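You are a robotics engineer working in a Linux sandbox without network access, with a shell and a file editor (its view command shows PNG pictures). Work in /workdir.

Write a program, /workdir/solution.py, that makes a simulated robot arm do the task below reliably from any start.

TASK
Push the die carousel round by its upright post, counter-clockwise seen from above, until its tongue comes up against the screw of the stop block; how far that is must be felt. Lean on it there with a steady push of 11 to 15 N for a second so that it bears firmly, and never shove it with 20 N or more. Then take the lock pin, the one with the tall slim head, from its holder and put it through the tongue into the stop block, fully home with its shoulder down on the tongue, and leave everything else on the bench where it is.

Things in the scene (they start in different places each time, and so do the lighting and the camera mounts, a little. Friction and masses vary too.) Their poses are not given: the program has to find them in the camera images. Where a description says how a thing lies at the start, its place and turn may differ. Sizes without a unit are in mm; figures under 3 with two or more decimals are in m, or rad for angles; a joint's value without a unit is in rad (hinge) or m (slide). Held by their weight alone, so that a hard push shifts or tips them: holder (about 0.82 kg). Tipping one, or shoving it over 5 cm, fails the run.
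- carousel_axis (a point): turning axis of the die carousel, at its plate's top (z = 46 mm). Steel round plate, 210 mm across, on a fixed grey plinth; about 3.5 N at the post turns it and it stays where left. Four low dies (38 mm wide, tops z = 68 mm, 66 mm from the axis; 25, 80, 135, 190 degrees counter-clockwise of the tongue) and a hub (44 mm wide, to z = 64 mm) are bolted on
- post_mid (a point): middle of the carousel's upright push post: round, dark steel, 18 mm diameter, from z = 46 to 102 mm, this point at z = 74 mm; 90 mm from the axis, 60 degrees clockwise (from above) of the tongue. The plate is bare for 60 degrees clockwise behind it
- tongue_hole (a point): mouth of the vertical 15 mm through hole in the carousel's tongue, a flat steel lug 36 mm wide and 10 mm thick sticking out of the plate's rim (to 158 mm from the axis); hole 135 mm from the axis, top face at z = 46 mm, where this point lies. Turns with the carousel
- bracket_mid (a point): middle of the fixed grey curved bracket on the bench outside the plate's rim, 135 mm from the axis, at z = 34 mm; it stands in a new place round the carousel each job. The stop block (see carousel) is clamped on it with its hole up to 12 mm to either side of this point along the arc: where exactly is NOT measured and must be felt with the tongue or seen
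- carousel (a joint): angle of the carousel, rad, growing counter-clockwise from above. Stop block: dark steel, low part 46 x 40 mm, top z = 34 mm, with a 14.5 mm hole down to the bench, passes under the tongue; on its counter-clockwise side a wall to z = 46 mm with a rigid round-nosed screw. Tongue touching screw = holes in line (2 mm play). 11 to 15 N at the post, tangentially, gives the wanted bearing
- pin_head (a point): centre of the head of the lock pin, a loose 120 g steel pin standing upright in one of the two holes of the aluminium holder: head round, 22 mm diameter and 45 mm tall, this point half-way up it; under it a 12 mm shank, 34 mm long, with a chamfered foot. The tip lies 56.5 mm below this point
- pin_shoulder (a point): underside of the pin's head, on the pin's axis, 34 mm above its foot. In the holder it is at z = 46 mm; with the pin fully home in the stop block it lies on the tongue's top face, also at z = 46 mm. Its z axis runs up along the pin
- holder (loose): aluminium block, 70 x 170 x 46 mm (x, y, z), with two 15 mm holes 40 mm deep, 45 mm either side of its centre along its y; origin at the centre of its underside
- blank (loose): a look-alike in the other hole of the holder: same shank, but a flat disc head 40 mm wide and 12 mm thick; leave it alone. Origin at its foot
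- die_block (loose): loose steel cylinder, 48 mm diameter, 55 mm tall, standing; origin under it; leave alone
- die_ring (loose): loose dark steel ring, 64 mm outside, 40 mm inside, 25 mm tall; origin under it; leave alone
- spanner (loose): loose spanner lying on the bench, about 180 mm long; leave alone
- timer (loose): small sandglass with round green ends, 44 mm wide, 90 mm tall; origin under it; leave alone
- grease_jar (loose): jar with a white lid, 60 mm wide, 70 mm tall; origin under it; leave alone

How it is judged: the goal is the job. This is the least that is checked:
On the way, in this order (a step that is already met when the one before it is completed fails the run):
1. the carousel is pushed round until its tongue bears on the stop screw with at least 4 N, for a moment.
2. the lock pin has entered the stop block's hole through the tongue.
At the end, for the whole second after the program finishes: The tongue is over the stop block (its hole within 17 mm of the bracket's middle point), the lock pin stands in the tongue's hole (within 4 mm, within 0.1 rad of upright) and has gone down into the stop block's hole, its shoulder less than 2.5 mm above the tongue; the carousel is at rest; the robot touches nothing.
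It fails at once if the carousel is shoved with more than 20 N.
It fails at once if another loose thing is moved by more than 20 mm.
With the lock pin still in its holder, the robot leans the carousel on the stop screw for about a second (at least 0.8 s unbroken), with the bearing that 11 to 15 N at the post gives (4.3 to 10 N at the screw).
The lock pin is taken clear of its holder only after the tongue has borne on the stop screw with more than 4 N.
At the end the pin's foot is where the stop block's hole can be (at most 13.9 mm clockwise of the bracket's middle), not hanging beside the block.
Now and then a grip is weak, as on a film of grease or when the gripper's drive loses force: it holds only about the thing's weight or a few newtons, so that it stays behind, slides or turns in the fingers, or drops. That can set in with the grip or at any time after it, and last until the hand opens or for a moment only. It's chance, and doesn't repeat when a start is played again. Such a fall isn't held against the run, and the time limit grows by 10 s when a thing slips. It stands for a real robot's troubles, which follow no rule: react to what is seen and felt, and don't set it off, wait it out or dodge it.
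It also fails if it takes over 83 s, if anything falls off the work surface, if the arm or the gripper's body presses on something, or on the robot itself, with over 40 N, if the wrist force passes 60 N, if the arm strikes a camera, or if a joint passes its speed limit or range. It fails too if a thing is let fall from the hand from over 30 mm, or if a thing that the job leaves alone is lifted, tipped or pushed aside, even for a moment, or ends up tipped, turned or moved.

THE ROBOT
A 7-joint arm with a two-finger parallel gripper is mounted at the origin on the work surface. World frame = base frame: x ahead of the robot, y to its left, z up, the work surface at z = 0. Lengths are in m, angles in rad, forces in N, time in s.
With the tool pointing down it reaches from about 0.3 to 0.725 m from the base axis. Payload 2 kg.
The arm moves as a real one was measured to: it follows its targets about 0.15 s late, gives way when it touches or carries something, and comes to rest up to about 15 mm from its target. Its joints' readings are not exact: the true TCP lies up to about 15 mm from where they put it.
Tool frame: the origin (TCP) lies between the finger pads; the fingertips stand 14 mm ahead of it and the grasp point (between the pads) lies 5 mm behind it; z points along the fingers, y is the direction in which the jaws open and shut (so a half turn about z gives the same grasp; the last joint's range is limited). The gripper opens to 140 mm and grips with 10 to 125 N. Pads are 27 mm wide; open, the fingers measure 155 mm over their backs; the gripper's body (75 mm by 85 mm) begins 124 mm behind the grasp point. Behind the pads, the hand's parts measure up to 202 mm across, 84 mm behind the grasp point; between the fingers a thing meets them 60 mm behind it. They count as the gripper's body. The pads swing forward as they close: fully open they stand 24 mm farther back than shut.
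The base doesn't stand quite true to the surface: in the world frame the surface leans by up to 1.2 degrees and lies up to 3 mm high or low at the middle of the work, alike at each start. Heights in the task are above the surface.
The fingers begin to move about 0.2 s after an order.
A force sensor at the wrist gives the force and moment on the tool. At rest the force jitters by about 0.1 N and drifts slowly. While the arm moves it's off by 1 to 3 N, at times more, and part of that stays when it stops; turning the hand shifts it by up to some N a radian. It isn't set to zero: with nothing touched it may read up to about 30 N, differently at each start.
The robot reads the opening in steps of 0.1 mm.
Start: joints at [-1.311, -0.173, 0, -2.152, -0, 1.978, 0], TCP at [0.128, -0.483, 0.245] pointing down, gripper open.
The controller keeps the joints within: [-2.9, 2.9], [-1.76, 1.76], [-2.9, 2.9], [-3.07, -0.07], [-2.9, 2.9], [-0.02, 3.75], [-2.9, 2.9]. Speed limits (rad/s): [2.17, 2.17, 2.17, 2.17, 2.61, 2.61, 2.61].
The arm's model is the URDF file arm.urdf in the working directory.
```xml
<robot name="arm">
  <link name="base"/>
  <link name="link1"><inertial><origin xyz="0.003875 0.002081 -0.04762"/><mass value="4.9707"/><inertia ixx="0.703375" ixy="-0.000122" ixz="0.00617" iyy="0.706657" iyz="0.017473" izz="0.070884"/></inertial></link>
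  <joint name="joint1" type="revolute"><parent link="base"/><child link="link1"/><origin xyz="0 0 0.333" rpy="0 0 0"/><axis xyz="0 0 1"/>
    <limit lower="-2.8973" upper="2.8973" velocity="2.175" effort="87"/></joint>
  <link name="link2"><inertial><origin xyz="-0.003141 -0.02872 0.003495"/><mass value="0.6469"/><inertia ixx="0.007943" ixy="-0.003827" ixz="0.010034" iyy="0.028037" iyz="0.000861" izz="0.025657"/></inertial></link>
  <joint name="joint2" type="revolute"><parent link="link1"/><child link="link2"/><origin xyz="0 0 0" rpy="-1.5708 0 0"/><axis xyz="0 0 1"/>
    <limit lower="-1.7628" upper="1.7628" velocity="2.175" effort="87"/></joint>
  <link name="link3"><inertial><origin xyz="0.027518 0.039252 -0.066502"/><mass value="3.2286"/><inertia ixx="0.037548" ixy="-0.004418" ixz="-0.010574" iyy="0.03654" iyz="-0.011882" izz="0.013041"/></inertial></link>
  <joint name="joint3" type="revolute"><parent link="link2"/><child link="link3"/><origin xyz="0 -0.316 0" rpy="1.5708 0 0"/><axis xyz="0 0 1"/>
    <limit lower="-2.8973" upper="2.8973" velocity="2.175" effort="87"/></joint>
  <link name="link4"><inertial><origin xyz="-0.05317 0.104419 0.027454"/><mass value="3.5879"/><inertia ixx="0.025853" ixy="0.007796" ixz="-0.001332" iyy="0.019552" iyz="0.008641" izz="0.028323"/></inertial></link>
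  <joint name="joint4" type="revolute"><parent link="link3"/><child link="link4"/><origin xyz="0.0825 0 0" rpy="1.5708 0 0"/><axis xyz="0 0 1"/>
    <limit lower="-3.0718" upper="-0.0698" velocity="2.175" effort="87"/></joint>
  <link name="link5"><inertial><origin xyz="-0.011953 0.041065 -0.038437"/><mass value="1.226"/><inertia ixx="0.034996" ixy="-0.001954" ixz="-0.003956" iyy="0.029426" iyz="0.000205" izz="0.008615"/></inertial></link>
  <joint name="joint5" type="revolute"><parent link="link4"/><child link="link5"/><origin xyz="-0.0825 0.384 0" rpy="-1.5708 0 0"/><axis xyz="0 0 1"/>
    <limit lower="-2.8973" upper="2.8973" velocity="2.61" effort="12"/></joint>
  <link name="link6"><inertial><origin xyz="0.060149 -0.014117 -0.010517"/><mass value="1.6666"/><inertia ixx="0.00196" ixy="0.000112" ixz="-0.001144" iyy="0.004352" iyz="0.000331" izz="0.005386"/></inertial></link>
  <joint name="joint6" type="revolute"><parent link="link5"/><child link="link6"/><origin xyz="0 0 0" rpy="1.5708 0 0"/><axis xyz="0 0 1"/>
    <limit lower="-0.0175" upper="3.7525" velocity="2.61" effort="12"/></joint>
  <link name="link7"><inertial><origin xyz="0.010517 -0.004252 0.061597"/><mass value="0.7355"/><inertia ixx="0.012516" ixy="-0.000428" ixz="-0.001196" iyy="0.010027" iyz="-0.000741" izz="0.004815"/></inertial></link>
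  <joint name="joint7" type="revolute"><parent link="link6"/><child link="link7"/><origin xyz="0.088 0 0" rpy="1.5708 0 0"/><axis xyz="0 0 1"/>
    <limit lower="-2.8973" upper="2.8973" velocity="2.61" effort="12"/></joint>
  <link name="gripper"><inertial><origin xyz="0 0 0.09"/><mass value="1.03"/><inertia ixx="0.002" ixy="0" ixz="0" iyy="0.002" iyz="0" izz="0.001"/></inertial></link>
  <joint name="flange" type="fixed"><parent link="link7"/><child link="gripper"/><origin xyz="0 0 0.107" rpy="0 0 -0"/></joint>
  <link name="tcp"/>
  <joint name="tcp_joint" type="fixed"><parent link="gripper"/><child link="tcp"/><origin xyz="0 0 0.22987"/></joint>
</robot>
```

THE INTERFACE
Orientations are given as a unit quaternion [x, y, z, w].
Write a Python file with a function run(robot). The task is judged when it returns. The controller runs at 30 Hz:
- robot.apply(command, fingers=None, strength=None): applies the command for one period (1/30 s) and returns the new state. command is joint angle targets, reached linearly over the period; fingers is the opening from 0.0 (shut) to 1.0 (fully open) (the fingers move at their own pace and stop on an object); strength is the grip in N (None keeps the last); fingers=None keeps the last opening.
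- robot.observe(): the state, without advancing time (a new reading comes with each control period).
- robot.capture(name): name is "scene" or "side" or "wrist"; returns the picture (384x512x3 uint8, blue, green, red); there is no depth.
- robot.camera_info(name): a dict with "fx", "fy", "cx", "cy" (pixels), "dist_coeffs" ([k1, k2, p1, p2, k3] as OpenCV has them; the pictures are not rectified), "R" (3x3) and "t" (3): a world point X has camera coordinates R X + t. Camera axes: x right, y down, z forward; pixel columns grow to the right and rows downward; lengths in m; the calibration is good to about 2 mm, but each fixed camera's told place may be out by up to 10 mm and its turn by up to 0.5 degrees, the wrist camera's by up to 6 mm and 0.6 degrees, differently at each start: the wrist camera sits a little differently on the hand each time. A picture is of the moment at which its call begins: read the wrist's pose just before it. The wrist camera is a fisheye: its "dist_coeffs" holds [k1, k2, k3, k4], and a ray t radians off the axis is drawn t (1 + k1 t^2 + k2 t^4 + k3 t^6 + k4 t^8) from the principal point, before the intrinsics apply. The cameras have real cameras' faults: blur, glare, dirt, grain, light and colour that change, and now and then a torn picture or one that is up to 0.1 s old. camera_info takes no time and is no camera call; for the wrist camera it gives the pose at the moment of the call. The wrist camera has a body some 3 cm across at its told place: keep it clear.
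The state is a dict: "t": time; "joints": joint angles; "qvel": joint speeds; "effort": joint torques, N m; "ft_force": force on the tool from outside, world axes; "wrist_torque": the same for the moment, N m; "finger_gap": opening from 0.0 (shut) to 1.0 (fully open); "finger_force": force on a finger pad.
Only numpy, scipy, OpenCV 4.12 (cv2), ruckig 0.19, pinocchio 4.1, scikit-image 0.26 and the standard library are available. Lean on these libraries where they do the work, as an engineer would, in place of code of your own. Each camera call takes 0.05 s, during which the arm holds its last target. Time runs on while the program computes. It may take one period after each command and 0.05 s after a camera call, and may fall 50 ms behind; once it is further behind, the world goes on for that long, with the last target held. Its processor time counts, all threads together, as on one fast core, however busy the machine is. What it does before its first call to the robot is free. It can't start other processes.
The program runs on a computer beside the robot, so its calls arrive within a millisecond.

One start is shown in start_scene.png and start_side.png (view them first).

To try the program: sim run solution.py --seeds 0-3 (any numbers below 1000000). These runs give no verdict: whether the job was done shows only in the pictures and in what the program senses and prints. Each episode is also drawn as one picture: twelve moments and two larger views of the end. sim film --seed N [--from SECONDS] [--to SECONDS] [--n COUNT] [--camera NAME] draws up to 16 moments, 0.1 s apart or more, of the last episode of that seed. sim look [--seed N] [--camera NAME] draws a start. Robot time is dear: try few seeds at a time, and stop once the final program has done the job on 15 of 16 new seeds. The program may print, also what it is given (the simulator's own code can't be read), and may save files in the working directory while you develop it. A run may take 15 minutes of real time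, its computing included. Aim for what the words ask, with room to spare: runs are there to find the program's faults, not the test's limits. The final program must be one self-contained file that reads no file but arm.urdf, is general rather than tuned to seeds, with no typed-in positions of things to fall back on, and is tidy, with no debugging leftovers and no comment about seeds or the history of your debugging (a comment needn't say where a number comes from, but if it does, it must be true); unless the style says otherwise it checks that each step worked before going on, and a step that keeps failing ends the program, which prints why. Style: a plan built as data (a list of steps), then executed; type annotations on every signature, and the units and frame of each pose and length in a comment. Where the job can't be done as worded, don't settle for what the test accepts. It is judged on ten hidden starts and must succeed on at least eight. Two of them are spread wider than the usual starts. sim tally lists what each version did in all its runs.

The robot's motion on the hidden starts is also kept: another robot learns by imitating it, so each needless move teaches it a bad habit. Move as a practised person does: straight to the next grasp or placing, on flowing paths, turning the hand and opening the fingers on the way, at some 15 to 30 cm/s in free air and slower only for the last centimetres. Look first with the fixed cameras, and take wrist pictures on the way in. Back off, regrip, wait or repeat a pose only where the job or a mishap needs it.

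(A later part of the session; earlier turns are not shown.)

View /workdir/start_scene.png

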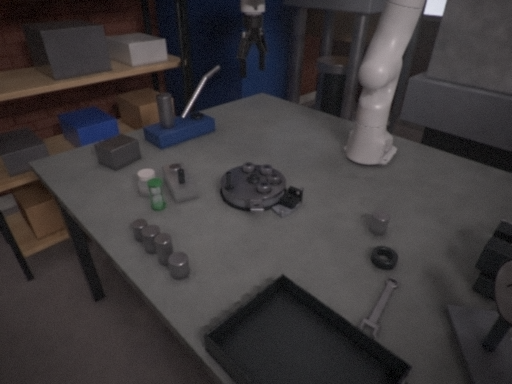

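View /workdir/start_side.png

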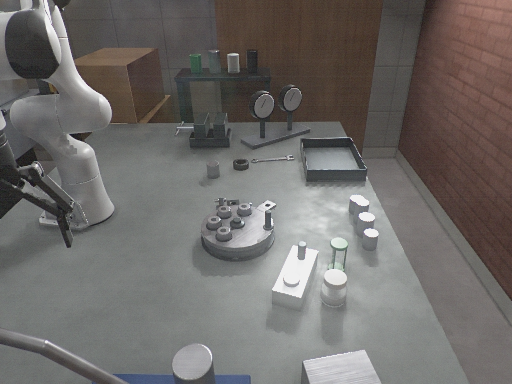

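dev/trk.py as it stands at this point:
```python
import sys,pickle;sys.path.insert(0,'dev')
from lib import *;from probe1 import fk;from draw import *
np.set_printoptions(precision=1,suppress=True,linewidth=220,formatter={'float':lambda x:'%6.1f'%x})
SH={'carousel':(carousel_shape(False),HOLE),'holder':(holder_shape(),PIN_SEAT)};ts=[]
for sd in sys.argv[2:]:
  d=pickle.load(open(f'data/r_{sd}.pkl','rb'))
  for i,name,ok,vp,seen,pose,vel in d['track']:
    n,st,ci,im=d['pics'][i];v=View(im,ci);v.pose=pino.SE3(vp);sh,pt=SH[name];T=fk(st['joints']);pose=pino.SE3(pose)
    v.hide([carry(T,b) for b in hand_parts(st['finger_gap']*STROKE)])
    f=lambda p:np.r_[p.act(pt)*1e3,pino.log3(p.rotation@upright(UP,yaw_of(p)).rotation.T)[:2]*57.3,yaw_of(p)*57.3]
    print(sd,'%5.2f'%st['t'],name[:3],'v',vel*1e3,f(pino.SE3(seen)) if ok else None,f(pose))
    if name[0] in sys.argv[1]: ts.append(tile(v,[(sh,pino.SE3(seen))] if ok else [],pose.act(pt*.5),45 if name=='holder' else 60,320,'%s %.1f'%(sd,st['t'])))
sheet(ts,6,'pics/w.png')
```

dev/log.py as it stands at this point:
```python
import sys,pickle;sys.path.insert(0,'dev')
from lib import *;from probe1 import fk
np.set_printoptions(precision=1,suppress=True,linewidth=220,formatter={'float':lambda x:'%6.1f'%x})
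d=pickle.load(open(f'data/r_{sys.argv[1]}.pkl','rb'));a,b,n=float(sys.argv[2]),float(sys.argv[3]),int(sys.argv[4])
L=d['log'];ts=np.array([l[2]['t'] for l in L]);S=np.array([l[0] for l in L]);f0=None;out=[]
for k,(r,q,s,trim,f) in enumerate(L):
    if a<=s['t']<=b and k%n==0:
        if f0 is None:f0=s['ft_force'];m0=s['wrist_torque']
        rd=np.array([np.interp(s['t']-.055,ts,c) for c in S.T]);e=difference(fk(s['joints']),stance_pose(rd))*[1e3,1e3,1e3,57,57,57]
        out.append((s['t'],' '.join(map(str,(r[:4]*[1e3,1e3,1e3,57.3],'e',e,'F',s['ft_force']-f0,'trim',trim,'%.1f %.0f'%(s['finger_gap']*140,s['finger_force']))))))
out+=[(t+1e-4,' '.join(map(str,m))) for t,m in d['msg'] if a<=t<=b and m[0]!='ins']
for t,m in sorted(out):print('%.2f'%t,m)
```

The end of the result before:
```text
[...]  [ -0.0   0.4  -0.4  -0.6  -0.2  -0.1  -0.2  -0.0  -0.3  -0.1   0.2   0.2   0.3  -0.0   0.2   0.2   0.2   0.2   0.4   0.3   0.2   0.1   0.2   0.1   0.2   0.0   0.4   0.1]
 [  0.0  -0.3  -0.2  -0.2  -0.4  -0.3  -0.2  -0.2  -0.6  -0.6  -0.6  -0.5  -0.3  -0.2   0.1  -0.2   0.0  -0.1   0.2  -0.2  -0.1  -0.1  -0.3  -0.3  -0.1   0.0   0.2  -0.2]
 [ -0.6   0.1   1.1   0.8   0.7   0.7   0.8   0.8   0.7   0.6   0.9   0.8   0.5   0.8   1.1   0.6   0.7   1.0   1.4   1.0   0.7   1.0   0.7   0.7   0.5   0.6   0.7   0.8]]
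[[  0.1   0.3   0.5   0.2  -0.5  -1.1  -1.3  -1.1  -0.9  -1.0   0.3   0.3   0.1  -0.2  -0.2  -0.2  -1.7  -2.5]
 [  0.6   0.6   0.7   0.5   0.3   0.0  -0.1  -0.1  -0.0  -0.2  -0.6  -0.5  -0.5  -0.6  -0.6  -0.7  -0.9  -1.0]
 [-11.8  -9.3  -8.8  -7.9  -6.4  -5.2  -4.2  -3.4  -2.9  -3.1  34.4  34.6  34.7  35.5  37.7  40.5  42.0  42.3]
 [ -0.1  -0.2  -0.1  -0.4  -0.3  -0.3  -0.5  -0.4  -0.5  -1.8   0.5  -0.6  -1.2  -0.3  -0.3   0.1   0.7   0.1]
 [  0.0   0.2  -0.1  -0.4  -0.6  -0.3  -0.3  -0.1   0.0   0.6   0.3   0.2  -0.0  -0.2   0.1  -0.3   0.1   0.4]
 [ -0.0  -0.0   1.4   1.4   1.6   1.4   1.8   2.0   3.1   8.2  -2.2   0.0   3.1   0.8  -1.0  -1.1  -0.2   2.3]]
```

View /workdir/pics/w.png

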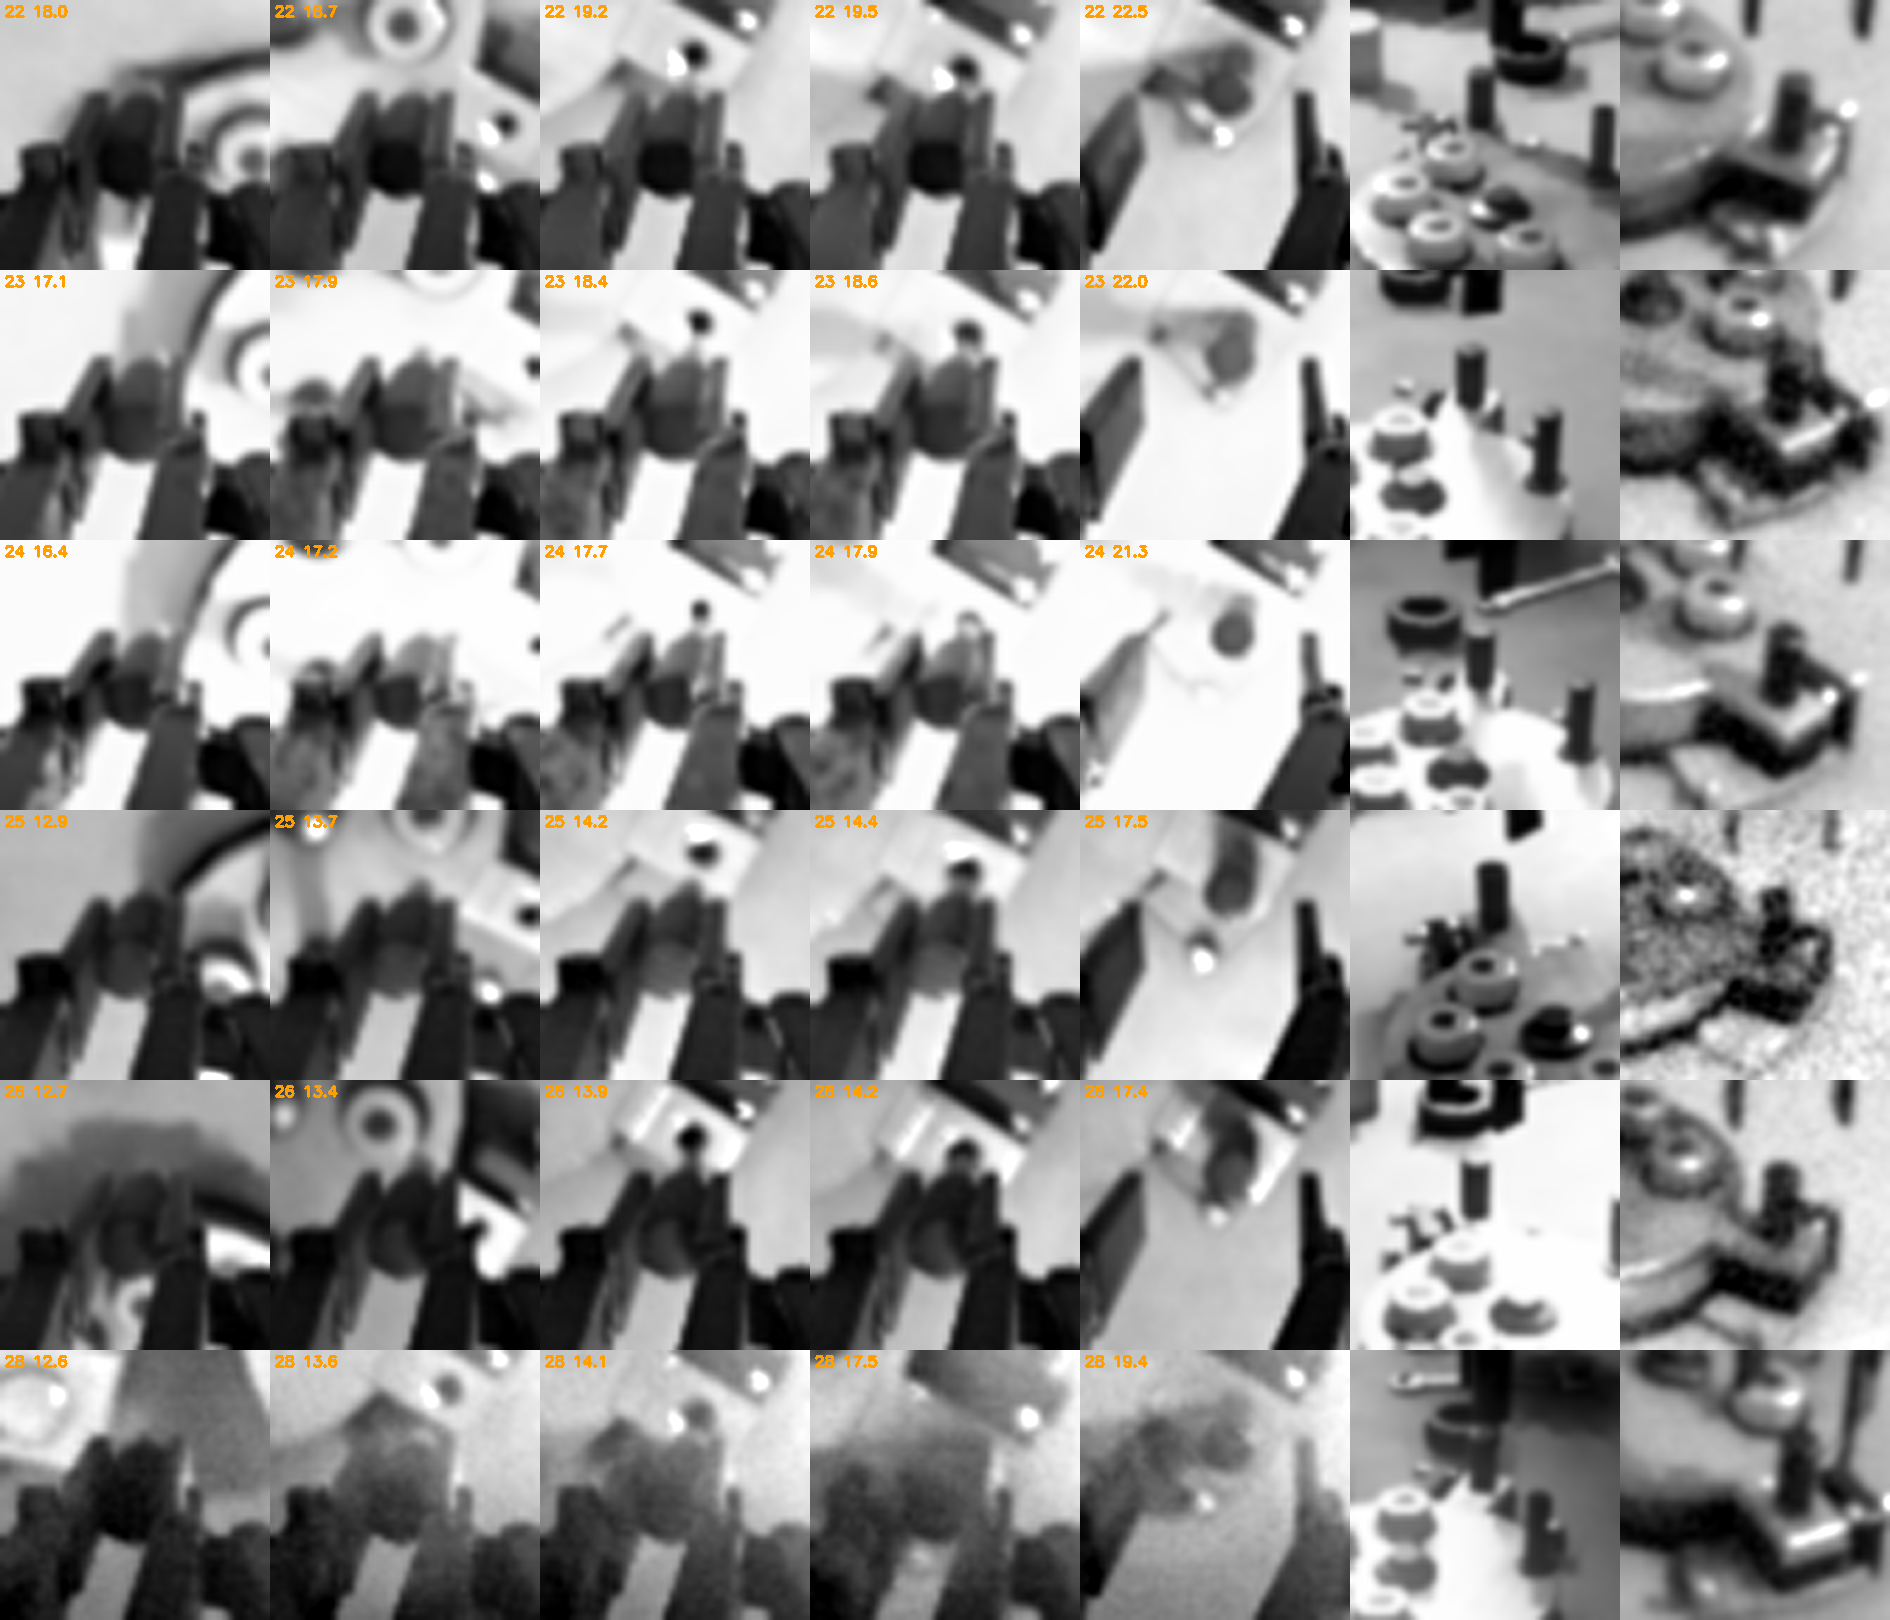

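```bash
cd /workdir; python3 dev/trk.py h 25 28 7 | grep -v "^7"; python3 dev/log.py 22 18.6 20.2 1 | cut -c1-120
```

View /workdir/pics/w.png

```text
25  2.01 car v [ 231.6  144.8  -45.7] [ 657.4 -122.9   38.4    0.7    1.2   12.5] [ 657.8 -122.7   40.3    0.6    1.1   12.5]
25  2.26 car v [ 217.8   56.5  -40.1] [ 658.3 -123.9   38.7    0.5    1.5   12.5] [ 657.4 -124.2   39.9    0.6    1.3   12.5]
25  2.51 car v [ 253.2  155.6  -47.9] [ 659.3 -124.0   39.0    0.0    1.6   12.6] [ 659.2 -124.1   39.7    0.4    1.4   12.5]
25  2.76 car v [ 253.2  142.4  -41.8] [ 660.2 -125.1   40.1   -0.5    1.6   12.4] [ 660.1 -125.0   40.1    0.2    1.4   12.5]
25  3.01 car v [  85.3  101.8  -67.6] [ 660.5 -126.1   41.9   -0.6    1.2   12.3] [ 661.0 -125.1   40.7    0.0    1.4   12.4]
25  3.26 car v [  -2.3   -0.4 -145.1] [ 661.0 -125.7   42.3   -0.6    1.1   12.3] [ 660.9 -125.6   41.2   -0.1    1.3   12.4]
25  3.51 car v [   1.5    4.6  -68.4] [ 661.7 -125.0   42.7   -0.6    1.1   12.4] [ 661.6 -125.1   41.6   -0.2    1.3   12.4]
25  9.53 hol v [ -40.4 -239.1    3.4] [ 565.5 -423.9   50.6   -0.2   -0.5  -19.7] [ 566.0 -422.3   49.7   -0.1   -0.3  -19.6]
25  9.78 hol v [ -52.9 -415.9    8.3] [ 564.3 -423.4   49.3   -0.4   -0.0  -20.2] [ 564.5 -421.8   49.2   -0.3   -0.2  -20.0]
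25 10.03 hol v [ -23.4 -260.1   -7.9] [ 563.2 -421.9   44.4   -0.2    0.8  -20.4] [ 562.9 -420.7   46.7   -0.3    0.2  -20.2]
25 10.28 hol v [ -64.3 -290.9   13.0] [ 562.3 -420.1   43.8    0.1    0.9  -20.5] [ 562.0 -419.6   45.4   -0.2    0.4  -20.4]
25 10.53 hol v [  -1.4  -97.4  -35.5] [ 562.1 -418.8   43.0   -0.1    0.4  -20.8] [ 561.5 -419.1   44.5   -0.1    0.5  -20.5]
25 10.78 hol v [ -11.4   19.4 -134.2] [ 562.6 -418.3   43.3   -0.1    0.5  -21.0] [ 562.1 -418.4   44.3   -0.1    0.5  -20.6]
25 11.03 hol v [   2.0   -7.5 -123.0] [ 562.6 -417.6   44.6    0.1    0.8  -20.7] [ 562.6 -417.7   44.4   -0.1    0.6  -20.6]
25 12.94 car v [ -42.7  260.2    1.5] [ 486.4  -29.9   43.8   -1.0    1.0  108.4] [ 486.3  -28.5   43.8   -0.7    1.1  108.4]
25 13.19 car v [ -54.5  280.3   -8.3] [ 485.1  -28.3   41.2   -1.1    0.8  109.4] [ 485.2  -28.3   42.4   -1.0    1.0  109.2]
25 13.44 car v [ -66.0  277.2   -7.9] [ 486.3  -28.3   41.4   -1.6    0.8  109.3] [ 486.3  -27.9   42.1   -1.3    0.9  109.3]
25 13.69 car v [ -48.6  285.5   -1.1] [ 487.9  -28.3   42.6   -1.4    0.6  109.2] [ 487.8  -28.1   42.5   -1.3    0.8  109.2]
25 13.94 car v [  -5.8  123.9  -37.1] [ 488.0  -28.4   44.6   -1.4    0.0  109.4] [ 488.7  -28.3   43.4   -1.3    0.6  109.3]
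25 14.19 car v [ -13.1    0.7 -131.0] [ 488.2  -27.7   45.8   -1.1   -0.1  109.5] [ 488.5  -27.8   43.6   -1.3    0.4  109.3]
25 14.44 car v [ -14.8    3.8 -130.6] [ 488.2  -26.4   47.2   -0.9    0.1  109.6] [ 488.8  -26.7   44.3   -1.2    0.3  109.4]
28  2.21 car v [ 178.2  205.0  -36.4] [ 660.1   18.1   43.5    0.1    0.6   -6.2] [ 660.6   18.6   43.8    0.1    0.5   -6.3]
28  2.46 car v [ 186.2  183.3  -37.6] [ 660.7   16.4   44.4    0.0    0.6   -6.4] [ 661.0   17.0   44.1    0.0    0.5   -6.4]
28  2.71 car v [ 198.9  218.1  -35.6] [ 661.8   17.2   43.7    0.2    0.9   -6.2] [ 661.8   17.0   44.0    0.1    0.6   -6.3]
28  2.96 car v [ 196.3  215.3  -34.4] [ 662.3   16.2   43.9    0.2    0.5   -6.4] [ 662.5   16.4   44.0    0.1    0.6   -6.3]
28  3.21 car v [  82.4   72.9  -63.4] [ 662.6   15.5   43.9    0.1    0.5   -6.3] [ 662.6   15.4   44.0    0.1    0.6   -6.3]
28  3.46 car v [  -3.3    3.5 -147.0] [ 662.8   16.2   43.9    0.1    0.5   -6.1] [ 662.8   15.9   43.9    0.1    0.6   -6.3]
28  9.11 hol v [ -14.2 -129.4   74.7] [ 603.5 -266.2   51.6   -1.0    0.6  176.2] [ 603.9 -265.6   50.0   -0.7    0.4  176.3]
28  9.36 hol v [ -46.2 -395.8    7.0] [ 602.7 -266.0   51.8   -1.4    0.8  176.1] [ 603.2 -265.2   50.6   -1.0    0.6  176.2]
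28  9.61 hol v [ -13.7 -255.6   -4.7] [ 601.5 -265.6   50.4   -1.6    1.1  175.7] [ 601.8 -265.0   49.9   -1.2    0.8  176.0]
28  9.86 hol v [ -26.9 -301.1    4.2] [ 600.7 -265.8   50.0   -1.5    1.0  176.0] [ 601.0 -264.9   49.5   -1.3    0.8  176.0]
28 10.11 hol v [   4.8 -136.9  -14.8] [ 599.8 -265.9   49.7   -1.2    1.1  176.1] [ 600.0 -265.6   49.3   -1.3    0.9  176.0]
28 10.36 hol v [  -2.2   14.4 -129.2] [ 600.1 -265.5   49.0   -1.1    1.5  176.2] [ 600.1 -265.5   49.3   -1.2    1.0  176.1]
28 10.61 hol v [   3.6  -13.6 -123.3] [ 601.0 -264.9   49.2   -1.2    0.9  176.3] [ 600.7 -265.0   49.3   -1.2    0.9  176.1]
28 12.59 car v [ -19.1  265.2   -1.1] [ 576.4  153.2   42.4   -0.0    1.6   68.1] [ 576.4  153.9   43.0   -0.0    1.4   68.0]
28 12.84 car v [ -39.7  289.3   -5.1] [ 577.6  153.1   42.6   -0.4    1.1   67.9] [ 577.4  153.8   42.9   -0.2    1.3   68.0]
28 13.09 car v [ -17.5  279.9    1.9] [ 578.4  152.8   43.9   -0.7    0.6   67.9] [ 578.3  153.3   43.4   -0.3    1.1   67.9]
28 13.34 car v [   0.3  292.3   -1.7] [ 579.3  152.6   44.2   -0.9    0.6   67.9] [ 579.3  153.1   43.9   -0.5    0.9   67.9]
28 13.59 car v [  -2.0  111.7  -24.0] [ 580.1  151.6   45.4   -0.7    0.4   67.7] [ 579.8  152.2   44.5   -0.5    0.8   67.9]
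28 13.84 car v [  -0.6    0.4 -136.3] [ 580.2  152.1   45.2   -0.7    0.4   67.9] [ 580.2  152.1   44.6   -0.6    0.7   67.9]
28 14.09 car v [  -1.0   -4.4 -130.5] [ 580.4  153.4   46.8   -0.5    0.5   68.0] [ 580.6  152.7   45.0   -0.6    0.6   67.9]
28 15.94 car v [  -3.4   -2.2   -0.8] [ 579.6  153.2   44.9   -0.9    0.7   68.3] [ 580.3  152.6   45.1   -0.6    0.6   67.9]
28 16.34 car v [   0.5   -2.2    0.1] [ 579.8  153.0   45.1   -0.9    0.7   68.2] [ 580.2  152.6   45.2   -0.7    0.7   68.0]
28 16.59 car v [ -25.6   -3.1  -94.2] [ 579.7  153.6   44.9   -1.1    0.7   68.2] [ 580.2  152.9   45.2   -0.7    0.7   68.0]
28 16.84 car v [  -5.4    5.5 -128.8] [ 580.5  154.2   46.6   -0.6    0.7   68.1] [ 580.7  153.4   45.3   -0.7    0.7   68.0]
28 17.09 car v [   2.3    1.6 -109.4] [ 580.6  155.0   46.9   -0.6    0.6   68.1] [ 581.0  153.9   45.4   -0.7    0.7   68.0]
28 17.54 car v [  20.5    3.7   11.1] [ 580.8  155.2   47.4   -0.6    0.8   68.0] [ 580.9  154.2   45.7   -0.7    0.7   68.0]
18.62 [ 480.1  100.9  187.3   39.7] e [  -0.5   -3.8   -0.2    0.1   -0.1    0.0] F [   0.0    0.0    0.0] trim [   1.0 
18.65 [ 481.2  109.8  187.3   39.7] e [  -0.5   -4.3   -0.2    0.2   -0.1   -0.0] F [   0.3    0.2   -0.9] trim [   1.0 
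18.68 [ 482.2  118.5  187.3   39.7] e [  -0.3   -4.2   -0.1    0.2   -0.1   -0.1] F [  -0.1   -0.1    0.1] trim [   1.0 
18.72 [ 483.2  127.1  187.3   39.7] e [   0.0   -3.6    0.1    0.2   -0.2   -0.1] F [   0.4    0.7   -0.2] trim [   1.0 
18.80 [ 486.0  145.9  187.3   39.7] e [   0.9   -0.8    0.4    0.3   -0.3   -0.0] F [   1.1    4.0    1.1] trim [   1.0 
18.83 [ 487.1  152.0  187.3   39.7] e [   0.9   -0.5    0.3    0.3   -0.3    0.0] F [   1.1    4.9    0.8] trim [   0.9 
18.87 [ 488.0  157.2  187.2   39.7] e [   0.7   -1.0   -0.0    0.3   -0.3    0.0] F [  -0.0    2.3   -0.9] trim [   0.9 
18.90 [ 488.6  161.6  186.7   39.7] e [   0.8   -1.1   -0.3    0.3   -0.3   -0.0] F [   0.7    2.7   -0.6] trim [   0.8 
18.93 [ 489.0  165.0  185.6   39.7] e [   1.0   -1.0   -0.4    0.3   -0.3   -0.0] F [   1.1    2.8    0.2] trim [   0.7 
18.97 [ 489.4  167.6  183.7   39.7] e [   1.1   -0.8   -0.3    0.3   -0.3   -0.0] F [   0.8    2.6    0.8] trim [   0.6 
19.05 [ 490.3  170.6  175.8   39.7] e [   0.1    0.2    0.6    0.2   -0.0   -0.0] F [  -0.6    2.5    0.6] trim [   0.6 
19.08 [ 490.7  170.8  171.8   39.7] e [  -0.3    0.2    1.1    0.2    0.0   -0.0] F [   0.0    2.4    0.3] trim [   0.5 
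19.12 [ 491.1  170.9  167.5   39.7] e [  -0.6   -0.2    1.5    0.1    0.1   -0.0] F [   0.1    1.8    1.7] trim [   0.5 
19.15 [ 491.4  170.9  163.2   39.7] e [  -0.3   -0.1    2.1    0.1    0.1   -0.1] F [   0.4    1.7    1.0] trim [   0.6 
19.18 [ 491.8  170.8  158.9   39.7] e [   0.1    0.1    2.3    0.2    0.1   -0.0] F [   0.7    1.4    0.9] trim [   0.6 
19.22 [ 492.1  170.8  154.6   39.7] e [   0.3    0.2    2.2    0.2    0.0   -0.0] F [   0.2    2.0    0.2] trim [   0.6 
19.30 [ 492.8  170.8  143.7   39.7] e [   0.1    0.1    1.1    0.2    0.0   -0.0] F [   0.3    1.8   -0.2] trim [   0.5 
19.33 [ 493.0  170.8  139.4   39.7] e [  -0.1    0.0    1.1    0.1    0.1   -0.0] F [   0.2    1.3   -1.4] trim [   0.5 
19.37 [ 493.3  170.9  135.1   39.7] e [  -0.4   -0.0    1.4    0.1    0.1   -0.0] F [   0.6    1.4    0.1] trim [   0.5 
19.40 [ 493.5  170.9  130.7   39.7] e [  -0.2    0.0    1.7    0.1    0.1   -0.1] F [   0.2    1.9   -0.3] trim [   0.6 
19.43 [ 493.7  170.9  126.6   39.7] e [  -0.0    0.1    1.8    0.1    0.1   -0.1] F [   0.9    1.5   -0.1] trim [   0.6 
19.47 [ 493.9  170.9  122.7   39.7] e [   0.1    0.1    1.7    0.1    0.0   -0.1] F [  -0.3    2.1   -0.1] trim [   0.6 
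19.55 [ 494.5  171.1  115.9   39.7] e [  -0.0   -0.0    0.3    0.1    0.0   -0.1] F [   0.2    1.6   -1.1] trim [   0.6 
19.58 [ 494.7  171.3  114.6   39.7] e [  -0.1   -0.1   -0.0    0.1    0.1   -0.1] F [  -0.2    1.9   -1.4] trim [   0.6 
19.58 STEP put the pin home
19.58 over 0.6934813974036209 0.0 [  -2.0   -0.5   -0.5   -0.5   -0.5   -0.5   -0.5] 6
19.62 [ 494.8  171.3  113.7   39.7] e [  -0.2   -0.2   -0.1    0.1    0.1   -0.0] F [   0.2    1.6   -1.0] trim [   0.6 
19.65 [ 494.9  171.4  112.9   39.7] e [  -0.3   -0.3   -0.4    0.1    0.1   -0.0] F [   1.0    2.0   -0.7] trim [   0.6 
19.68 [ 495.0  171.5  112.1   39.7] e [  -0.7   -0.5   -0.6    0.1    0.2   -0.1] F [   0.3    1.5    0.2] trim [   0.6 
19.72 [ 495.1  171.5  111.4   39.7] e [  -0.9   -0.6   -0.5    0.1    0.2   -0.1] F [  -0.1    1.5    0.1] trim [   0.7 
19.75 [ 495.2  171.6  110.8   39.7] e [  -0.6   -0.5   -0.4    0.1    0.2   -0.1] F [  -0.1    1.7    0.0] trim [   0.7 
19.78 [ 495.2  171.6  110.1   39.7] e [  -0.1   -0.3   -0.4    0.1    0.1   -0.1] F [   0.1    2.0   -0.2] trim [   0.8 
19.82 [ 495.2  171.6  109.3   39.7] e [   0.5   -0.1   -0.4    0.1    0.1   -0.1] F [   0.5    1.7   -0.3] trim [   0.8 
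19.85 [ 495.3  171.6  108.6   39.7] e [   0.9   -0.0   -0.3    0.2    0.0   -0.1] F [   0.4    1.4   -0.1] trim [   0.7 
19.88 [ 495.3  171.6  107.8   39.7] e [   1.1    0.1   -0.3    0.2   -0.0   -0.1] F [   0.6    1.4    0.2] trim [   0.7 
19.92 [ 495.3  171.7  107.1   39.7] e [   1.1    0.1   -0.2    0.2   -0.0   -0.1] F [   0.5    1.6    0.0] trim [   0.6 
19.95 [ 495.3  171.7  106.4   39.7] e [   1.1    0.2   -0.2    0.2   -0.0   -0.1] F [   0.4    1.4   -0.0] trim [   0.5 
19.98 [ 495.3  171.7  105.7   39.7] e [   0.9    0.2   -0.3    0.2    0.0   -0.1] F [   0.4    1.4   -0.1] trim [   0.4 
20.02 [ 495.3  171.7  105.0   39.7] e [   0.8    0.2   -0.4    0.2    0.0   -0.1] F [  -0.0    1.3   -0.0] trim [   0.3 
20.05 [ 495.3  171.7  104.3   39.7] e [   0.6    0.1   -0.4    0.2    0.0   -0.1] F [   0.2    1.5   -0.3] trim [   0.3 
20.08 [ 495.3  171.7  103.5   39.7] e [   0.4    0.1   -0.4    0.2    0.0   -0.1] F [   0.2    1.5   -0.1] trim [   0.2 
20.12 [ 495.3  171.7  102.7   39.7] e [   0.3    0.0   -0.4    0.2    0.1   -0.1] F [   0.1    1.3   -0.3] trim [   0.2 
20.15 [ 495.3  171.7  102.0   39.7] e [   0.1   -0.0   -0.4    0.1    0.1   -0.1] F [   0.3    1.4   -0.1] trim [   0.2 
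20.18 [ 495.3  171.7  101.2   39.7] e [  -0.0   -0.1   -0.4    0.1    0.1   -0.1] F [   0.3    1.6   -0.4] trim [   0.2
```

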